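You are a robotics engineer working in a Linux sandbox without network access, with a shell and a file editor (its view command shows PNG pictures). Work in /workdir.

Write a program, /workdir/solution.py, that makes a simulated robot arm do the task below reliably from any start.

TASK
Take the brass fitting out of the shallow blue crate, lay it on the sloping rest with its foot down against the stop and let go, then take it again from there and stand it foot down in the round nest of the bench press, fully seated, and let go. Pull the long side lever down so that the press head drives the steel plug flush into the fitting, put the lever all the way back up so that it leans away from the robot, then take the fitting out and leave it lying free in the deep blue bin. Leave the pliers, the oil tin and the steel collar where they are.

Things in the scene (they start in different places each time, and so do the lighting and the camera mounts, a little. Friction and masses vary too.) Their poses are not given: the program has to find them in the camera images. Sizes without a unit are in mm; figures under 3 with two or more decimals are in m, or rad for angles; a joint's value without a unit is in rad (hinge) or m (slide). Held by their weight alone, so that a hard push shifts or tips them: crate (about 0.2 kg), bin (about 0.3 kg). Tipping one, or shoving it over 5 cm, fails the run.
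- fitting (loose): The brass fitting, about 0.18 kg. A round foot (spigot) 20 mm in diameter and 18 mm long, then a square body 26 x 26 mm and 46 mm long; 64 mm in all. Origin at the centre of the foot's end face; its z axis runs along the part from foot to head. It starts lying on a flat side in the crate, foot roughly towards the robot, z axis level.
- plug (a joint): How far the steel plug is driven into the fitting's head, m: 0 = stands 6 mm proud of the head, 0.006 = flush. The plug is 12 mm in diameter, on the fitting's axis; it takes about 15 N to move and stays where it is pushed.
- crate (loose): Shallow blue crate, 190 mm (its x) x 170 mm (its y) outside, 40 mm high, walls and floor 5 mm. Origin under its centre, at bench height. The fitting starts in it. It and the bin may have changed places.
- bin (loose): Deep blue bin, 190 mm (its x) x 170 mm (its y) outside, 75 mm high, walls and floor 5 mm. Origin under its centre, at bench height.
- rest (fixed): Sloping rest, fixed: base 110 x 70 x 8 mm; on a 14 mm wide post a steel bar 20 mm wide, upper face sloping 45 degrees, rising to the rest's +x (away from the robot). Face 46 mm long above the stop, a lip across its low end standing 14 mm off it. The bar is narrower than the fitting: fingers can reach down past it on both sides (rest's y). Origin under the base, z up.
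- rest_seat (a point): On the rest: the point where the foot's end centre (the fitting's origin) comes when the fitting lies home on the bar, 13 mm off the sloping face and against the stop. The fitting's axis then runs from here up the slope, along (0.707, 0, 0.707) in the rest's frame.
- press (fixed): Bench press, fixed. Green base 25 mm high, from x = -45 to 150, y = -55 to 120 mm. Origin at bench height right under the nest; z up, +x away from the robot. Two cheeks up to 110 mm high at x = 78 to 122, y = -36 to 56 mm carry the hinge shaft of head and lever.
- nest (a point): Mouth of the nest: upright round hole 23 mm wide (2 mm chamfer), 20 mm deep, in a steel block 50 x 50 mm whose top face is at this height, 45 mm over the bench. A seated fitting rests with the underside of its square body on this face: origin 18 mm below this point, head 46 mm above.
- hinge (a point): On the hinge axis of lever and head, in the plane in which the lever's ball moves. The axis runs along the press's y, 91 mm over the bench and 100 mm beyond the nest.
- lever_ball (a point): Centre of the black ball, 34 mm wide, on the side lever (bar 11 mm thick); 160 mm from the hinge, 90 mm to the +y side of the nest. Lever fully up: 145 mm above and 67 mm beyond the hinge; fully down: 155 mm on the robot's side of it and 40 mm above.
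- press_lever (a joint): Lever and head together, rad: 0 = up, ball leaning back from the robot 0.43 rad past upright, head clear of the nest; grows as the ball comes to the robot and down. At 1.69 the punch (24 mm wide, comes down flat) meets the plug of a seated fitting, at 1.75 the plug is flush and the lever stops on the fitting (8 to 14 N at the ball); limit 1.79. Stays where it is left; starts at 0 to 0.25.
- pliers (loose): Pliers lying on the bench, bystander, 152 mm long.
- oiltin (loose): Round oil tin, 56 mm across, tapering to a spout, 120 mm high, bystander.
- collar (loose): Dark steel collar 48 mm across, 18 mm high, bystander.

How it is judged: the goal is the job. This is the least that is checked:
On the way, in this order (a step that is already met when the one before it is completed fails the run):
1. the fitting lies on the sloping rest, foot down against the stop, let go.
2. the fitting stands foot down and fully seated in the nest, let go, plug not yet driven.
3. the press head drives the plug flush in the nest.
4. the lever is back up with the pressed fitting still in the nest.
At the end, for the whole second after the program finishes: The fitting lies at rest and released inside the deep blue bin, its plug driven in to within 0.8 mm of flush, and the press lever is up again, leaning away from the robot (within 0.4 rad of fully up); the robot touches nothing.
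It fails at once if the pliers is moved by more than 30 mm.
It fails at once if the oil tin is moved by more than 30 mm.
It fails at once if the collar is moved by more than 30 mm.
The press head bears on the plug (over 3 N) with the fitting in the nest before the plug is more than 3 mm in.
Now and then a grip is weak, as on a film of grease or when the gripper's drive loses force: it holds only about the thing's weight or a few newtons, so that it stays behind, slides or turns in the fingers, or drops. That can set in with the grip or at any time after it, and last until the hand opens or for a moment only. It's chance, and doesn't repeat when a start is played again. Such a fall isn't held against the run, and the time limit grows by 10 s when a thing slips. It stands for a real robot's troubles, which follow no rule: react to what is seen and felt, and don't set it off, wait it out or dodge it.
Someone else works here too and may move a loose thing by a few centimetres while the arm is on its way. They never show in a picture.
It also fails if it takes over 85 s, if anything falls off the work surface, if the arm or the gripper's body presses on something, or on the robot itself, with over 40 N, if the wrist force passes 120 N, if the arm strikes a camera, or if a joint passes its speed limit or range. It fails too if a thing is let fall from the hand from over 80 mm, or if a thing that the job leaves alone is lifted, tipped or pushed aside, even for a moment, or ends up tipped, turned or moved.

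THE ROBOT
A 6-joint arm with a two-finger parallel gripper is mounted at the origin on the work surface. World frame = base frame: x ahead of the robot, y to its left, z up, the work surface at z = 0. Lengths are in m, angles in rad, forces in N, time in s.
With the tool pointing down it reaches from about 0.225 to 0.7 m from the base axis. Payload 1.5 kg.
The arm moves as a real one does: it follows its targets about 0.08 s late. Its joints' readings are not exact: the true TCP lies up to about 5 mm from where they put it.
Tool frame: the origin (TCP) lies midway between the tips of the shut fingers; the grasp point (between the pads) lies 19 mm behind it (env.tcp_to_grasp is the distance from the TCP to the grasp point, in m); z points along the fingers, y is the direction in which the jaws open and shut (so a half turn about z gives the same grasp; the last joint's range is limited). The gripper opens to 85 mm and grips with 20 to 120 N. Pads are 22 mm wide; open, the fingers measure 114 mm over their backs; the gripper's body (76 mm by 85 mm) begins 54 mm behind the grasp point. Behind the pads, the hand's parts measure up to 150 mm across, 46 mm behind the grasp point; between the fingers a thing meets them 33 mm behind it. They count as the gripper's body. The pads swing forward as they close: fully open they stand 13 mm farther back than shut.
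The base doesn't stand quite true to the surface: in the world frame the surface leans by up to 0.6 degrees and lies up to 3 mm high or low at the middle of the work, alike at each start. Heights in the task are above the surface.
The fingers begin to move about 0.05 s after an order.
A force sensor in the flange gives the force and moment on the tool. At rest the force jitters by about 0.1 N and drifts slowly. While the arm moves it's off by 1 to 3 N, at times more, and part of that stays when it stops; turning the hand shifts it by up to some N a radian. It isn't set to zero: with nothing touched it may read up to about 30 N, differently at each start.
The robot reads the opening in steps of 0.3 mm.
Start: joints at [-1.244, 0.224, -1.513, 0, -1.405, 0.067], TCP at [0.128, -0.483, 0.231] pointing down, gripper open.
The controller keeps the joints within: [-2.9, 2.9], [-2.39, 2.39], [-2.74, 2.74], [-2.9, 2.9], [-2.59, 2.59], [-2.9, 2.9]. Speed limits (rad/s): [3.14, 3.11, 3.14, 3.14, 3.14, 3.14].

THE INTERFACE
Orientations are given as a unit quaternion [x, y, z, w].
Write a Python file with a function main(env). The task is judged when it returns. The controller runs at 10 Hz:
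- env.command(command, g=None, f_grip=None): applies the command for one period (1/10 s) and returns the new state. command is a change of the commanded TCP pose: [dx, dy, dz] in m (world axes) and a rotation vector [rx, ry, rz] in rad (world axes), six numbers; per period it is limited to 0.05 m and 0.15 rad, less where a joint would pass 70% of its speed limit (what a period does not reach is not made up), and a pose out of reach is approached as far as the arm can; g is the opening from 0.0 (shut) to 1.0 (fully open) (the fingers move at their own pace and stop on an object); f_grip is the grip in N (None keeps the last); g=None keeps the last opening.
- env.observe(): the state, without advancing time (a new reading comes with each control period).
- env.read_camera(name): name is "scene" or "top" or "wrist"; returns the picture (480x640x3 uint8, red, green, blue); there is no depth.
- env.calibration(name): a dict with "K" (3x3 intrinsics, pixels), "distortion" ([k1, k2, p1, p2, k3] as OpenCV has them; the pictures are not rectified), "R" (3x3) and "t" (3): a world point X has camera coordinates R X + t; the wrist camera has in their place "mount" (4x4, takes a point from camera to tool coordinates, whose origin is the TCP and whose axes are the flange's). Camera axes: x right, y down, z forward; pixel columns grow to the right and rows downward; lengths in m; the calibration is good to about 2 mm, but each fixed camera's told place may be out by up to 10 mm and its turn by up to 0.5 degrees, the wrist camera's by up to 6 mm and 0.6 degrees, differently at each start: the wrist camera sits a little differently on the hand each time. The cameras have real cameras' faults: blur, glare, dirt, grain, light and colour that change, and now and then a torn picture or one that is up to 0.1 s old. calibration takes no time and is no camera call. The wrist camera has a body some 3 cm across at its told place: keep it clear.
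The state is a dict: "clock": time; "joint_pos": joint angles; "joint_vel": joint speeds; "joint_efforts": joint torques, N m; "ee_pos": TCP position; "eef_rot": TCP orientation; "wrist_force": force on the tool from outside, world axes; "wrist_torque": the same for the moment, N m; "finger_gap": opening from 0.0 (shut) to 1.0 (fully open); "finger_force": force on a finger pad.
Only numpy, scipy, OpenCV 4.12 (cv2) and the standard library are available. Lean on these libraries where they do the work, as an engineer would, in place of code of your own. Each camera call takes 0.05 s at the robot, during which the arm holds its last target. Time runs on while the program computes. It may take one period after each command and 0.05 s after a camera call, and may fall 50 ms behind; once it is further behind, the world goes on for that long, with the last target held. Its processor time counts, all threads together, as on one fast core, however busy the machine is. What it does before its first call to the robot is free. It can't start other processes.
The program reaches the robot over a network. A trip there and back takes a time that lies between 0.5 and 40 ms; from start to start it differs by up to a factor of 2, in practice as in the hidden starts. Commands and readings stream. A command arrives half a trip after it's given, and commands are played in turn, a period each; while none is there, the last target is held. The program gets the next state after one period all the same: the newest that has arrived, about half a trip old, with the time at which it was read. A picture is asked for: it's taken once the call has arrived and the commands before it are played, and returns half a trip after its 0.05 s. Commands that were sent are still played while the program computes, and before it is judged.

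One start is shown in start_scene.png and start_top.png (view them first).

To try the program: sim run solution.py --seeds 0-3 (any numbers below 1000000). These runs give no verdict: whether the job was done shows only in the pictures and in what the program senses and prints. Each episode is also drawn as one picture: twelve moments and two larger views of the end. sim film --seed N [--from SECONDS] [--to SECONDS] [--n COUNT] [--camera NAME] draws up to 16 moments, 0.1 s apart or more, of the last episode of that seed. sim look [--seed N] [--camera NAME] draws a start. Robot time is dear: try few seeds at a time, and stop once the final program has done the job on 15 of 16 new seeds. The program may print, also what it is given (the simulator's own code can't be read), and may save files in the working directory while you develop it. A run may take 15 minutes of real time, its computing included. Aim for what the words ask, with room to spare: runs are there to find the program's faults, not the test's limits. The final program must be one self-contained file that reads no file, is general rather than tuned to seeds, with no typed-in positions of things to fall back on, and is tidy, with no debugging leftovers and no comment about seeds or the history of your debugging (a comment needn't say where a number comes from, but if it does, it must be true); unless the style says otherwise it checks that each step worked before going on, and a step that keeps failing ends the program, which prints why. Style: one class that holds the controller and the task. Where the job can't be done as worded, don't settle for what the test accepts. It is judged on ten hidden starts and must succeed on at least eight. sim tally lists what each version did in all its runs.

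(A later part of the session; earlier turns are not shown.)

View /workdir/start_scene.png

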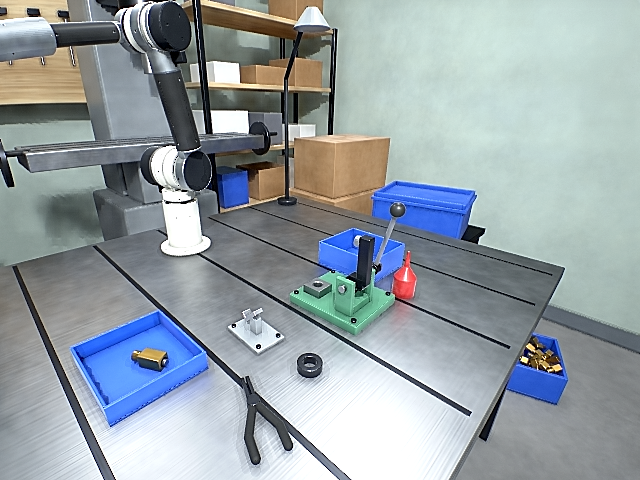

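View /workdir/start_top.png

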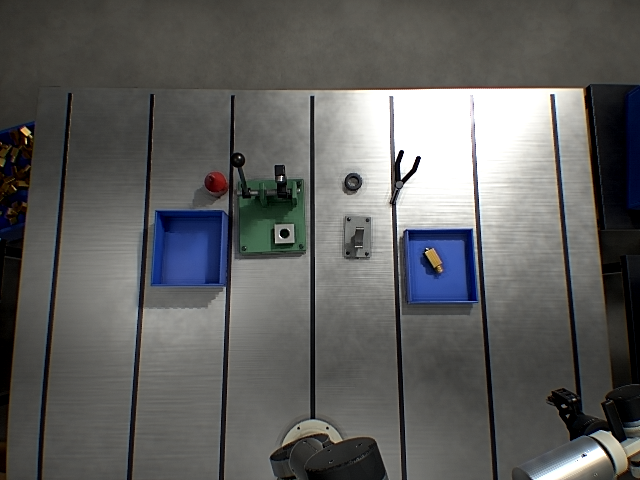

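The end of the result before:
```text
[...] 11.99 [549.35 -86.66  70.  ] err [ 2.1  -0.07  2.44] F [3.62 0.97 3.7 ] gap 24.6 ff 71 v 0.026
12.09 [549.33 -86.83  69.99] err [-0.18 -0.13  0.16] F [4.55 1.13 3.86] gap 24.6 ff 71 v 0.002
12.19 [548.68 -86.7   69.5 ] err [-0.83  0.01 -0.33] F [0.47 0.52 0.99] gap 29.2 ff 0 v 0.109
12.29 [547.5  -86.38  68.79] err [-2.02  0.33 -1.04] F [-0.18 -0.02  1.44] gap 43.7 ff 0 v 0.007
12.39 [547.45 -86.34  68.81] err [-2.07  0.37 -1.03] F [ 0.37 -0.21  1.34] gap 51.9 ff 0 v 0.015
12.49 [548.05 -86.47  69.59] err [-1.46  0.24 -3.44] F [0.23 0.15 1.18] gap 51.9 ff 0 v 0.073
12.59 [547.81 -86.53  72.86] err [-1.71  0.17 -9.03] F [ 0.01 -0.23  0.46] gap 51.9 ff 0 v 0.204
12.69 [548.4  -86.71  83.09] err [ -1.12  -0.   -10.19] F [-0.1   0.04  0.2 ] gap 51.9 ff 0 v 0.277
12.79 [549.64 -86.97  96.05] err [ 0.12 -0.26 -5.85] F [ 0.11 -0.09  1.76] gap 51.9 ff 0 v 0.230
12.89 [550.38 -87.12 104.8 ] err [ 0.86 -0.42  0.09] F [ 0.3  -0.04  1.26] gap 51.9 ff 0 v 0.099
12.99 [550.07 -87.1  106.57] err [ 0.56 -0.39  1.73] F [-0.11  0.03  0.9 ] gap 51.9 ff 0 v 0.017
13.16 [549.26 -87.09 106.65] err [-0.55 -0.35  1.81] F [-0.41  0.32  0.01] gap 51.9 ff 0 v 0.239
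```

```bash
cd /workdir; cat > dev/t6.py <<'E'
__name__='x';exec(open('dev/v.py').read())
out=[]
for n in (0,3,4,5):
  log,shots,cal=load(n);prev=None
  for i,s in enumerate(shots):
    if s['cam']!='wrist' or not any('FIT' in f[0] for f in s['fits']):continue
    v=wview(s,cal);_,T,sc=max((f for f in s['fits'] if 'FIT' in f[0]),key=lambda f:f[2])
    c=project(v,apply(T,FITTING_MIDDLE))[0];I=canvas(s['im'],1,1)
    cv2.drawContours(I,cv2.findContours(colour_mask(v,'brass'),1,1)[0],-1,(255,0,255))
    out.append(cv2.getRectSubPix(I,(200,200),(float(c[0]),float(min(c[1],379)))))
    if s['job']['held'] is not None and i+1<len(shots): print(n,s['step'],show(s['job']['held']),project(v,apply(T,FITTING_HEAD))[0],show(inv(tpose(s['st']))@T),round(sc,2),len(s['fits']))
sheet(out,9)
E
python3 dev/t6.py
```

View /workdir/m.png

View /workdir/pics/part_1_3.png

```text
0 lay_on_rest [ -40.8   -0.     4.2 -141.8    0.  -110.8] [250.12 276.72] [ -38.7   -1.1    3.8 -141.6   -0.1 -111. ] 0.72 3
0 stand_in_nest [ -22.2   -0.    26.7 -175.     0.   -42. ] [261.91 325.02] [ -36.7   -2.   -42.3  -41.6   -0.2 -175.1] 0.88 11
0 put_in_bin [ -25.    -0.    26.3 -173.9    0.   -46.6] [255.83 304.44] [ -50.9   -1.9  -24.6  -96.4    0.  -152. ] 0.93 13
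3 pick_up [ -40.8   -0.     4.2 -141.8    0.  -110.8] [270.03 288.1 ] [-40.1   0.3   2.7 141.7   0.1 111. ] 0.71 2
3 lay_on_rest [-40.1   0.    2.7 141.7   0.1 111. ] [270.58 287.81] [-39.9   0.6   2.4 141.7  -0.1 111. ] 0.67 3
3 take_from_rest [ -22.2   -0.    26.7 -175.     0.   -42. ] [264.29 356.86] [-22.    0.2  25.7 175.   -0.   42. ] 0.8 2
3 stand_in_nest [-22.    0.   25.7 175.   -0.   42. ] [264.14 357.32] [-22.5   0.1  26.1 175.   -0.1  42.1] 0.78 3
3 take_from_nest [ -25.    -0.    26.3 -173.9    0.   -46.6] [264.79 354.06] [-25.7  -0.1  27.  173.9  -0.1  46.6] 0.81 2
3 put_in_bin [-25.7   0.   27.  173.9  -0.1  46.6] [264.74 353.6 ] [-24.9   0.1  26.  173.9  -0.1  46.6] 0.79 5
3 put_in_bin [-24.9   0.   26.  173.9  -0.1  46.6] [264.84 353.15] [ -24.7    0.1   25.8 -173.9    0.1  -46.6] 0.84 5
4 pick_up [ -40.8   -0.     4.2 -141.8    0.  -110.8] [271.6  260.02] [ -39.2    0.3    2.2 -141.8   -0.  -110.9] 0.67 2
4 lay_on_rest [ -39.2    0.     2.2 -141.8   -0.  -110.9] [271.41 260.12] [ -39.7    0.1    3.2 -141.7   -0.1 -111. ] 0.67 3
4 take_from_rest [ -22.2   -0.    26.7 -175.     0.   -42. ] [266.16 327.31] [ -21.8    0.1   26.3 -175.    -0.   -42. ] 0.77 2
4 stand_in_nest [ -21.8    0.    26.3 -175.    -0.   -42. ] [266.1  328.14] [ -22.2    0.    26.3 -175.    -0.   -42. ] 0.77 3
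4 take_from_nest [ -25.    -0.    26.3 -173.9    0.   -46.6] [266.31 325.32] [ -24.9   -0.1   26.2 -173.9    0.1  -46.6] 0.79 2
4 put_in_bin [ -24.9    0.    26.2 -173.9    0.1  -46.6] [266.3  325.01] [-24.5   0.   25.7 173.9  -0.1  46.6] 0.76 5
4 put_in_bin [-24.5   0.   25.7 173.9  -0.1  46.6] [266.39 324.58] [-24.6   0.   26.1 173.9  -0.1  46.6] 0.73 5
5 pick_up [ -40.8   -0.     4.2 -141.8    0.  -110.8] [269.9  268.59] [ -40.6    0.8    4.3 -141.8    0.1 -110.8] 0.7 13
5 lay_on_rest [ -40.6    0.     4.3 -141.8    0.1 -110.8] [269.34 269.14] [ -41.6    0.2    6.2 -141.6    0.1 -110.9] 0.73 3
5 take_from_rest [ -22.2   -0.    26.7 -175.     0.   -42. ] [262.77 334.  ] [-22.3   0.1  26.8 175.    0.   42. ] 0.74 2
5 stand_in_nest [-22.3   0.   26.8 175.    0.   42. ] [262.67 334.83] [-22.    0.2  25.7 175.    0.   42. ] 0.83 3
5 take_from_nest [ -25.    -0.    26.3 -173.9    0.   -46.6] [263.63 331.99] [-25.6   0.   27.  173.8  -0.   46.6] 0.82 2
5 put_in_bin [-25.6   0.   27.  173.8  -0.   46.6] [263.75 331.84] [-25.4   0.1  26.7 173.8   0.   46.6] 0.81 5
5 put_in_bin [-25.4   0.   26.7 173.8   0.   46.6] [263.98 332.  ] [ -25.2    0.2   26.3 -173.9   -0.   -46.6] 0.71 5
```

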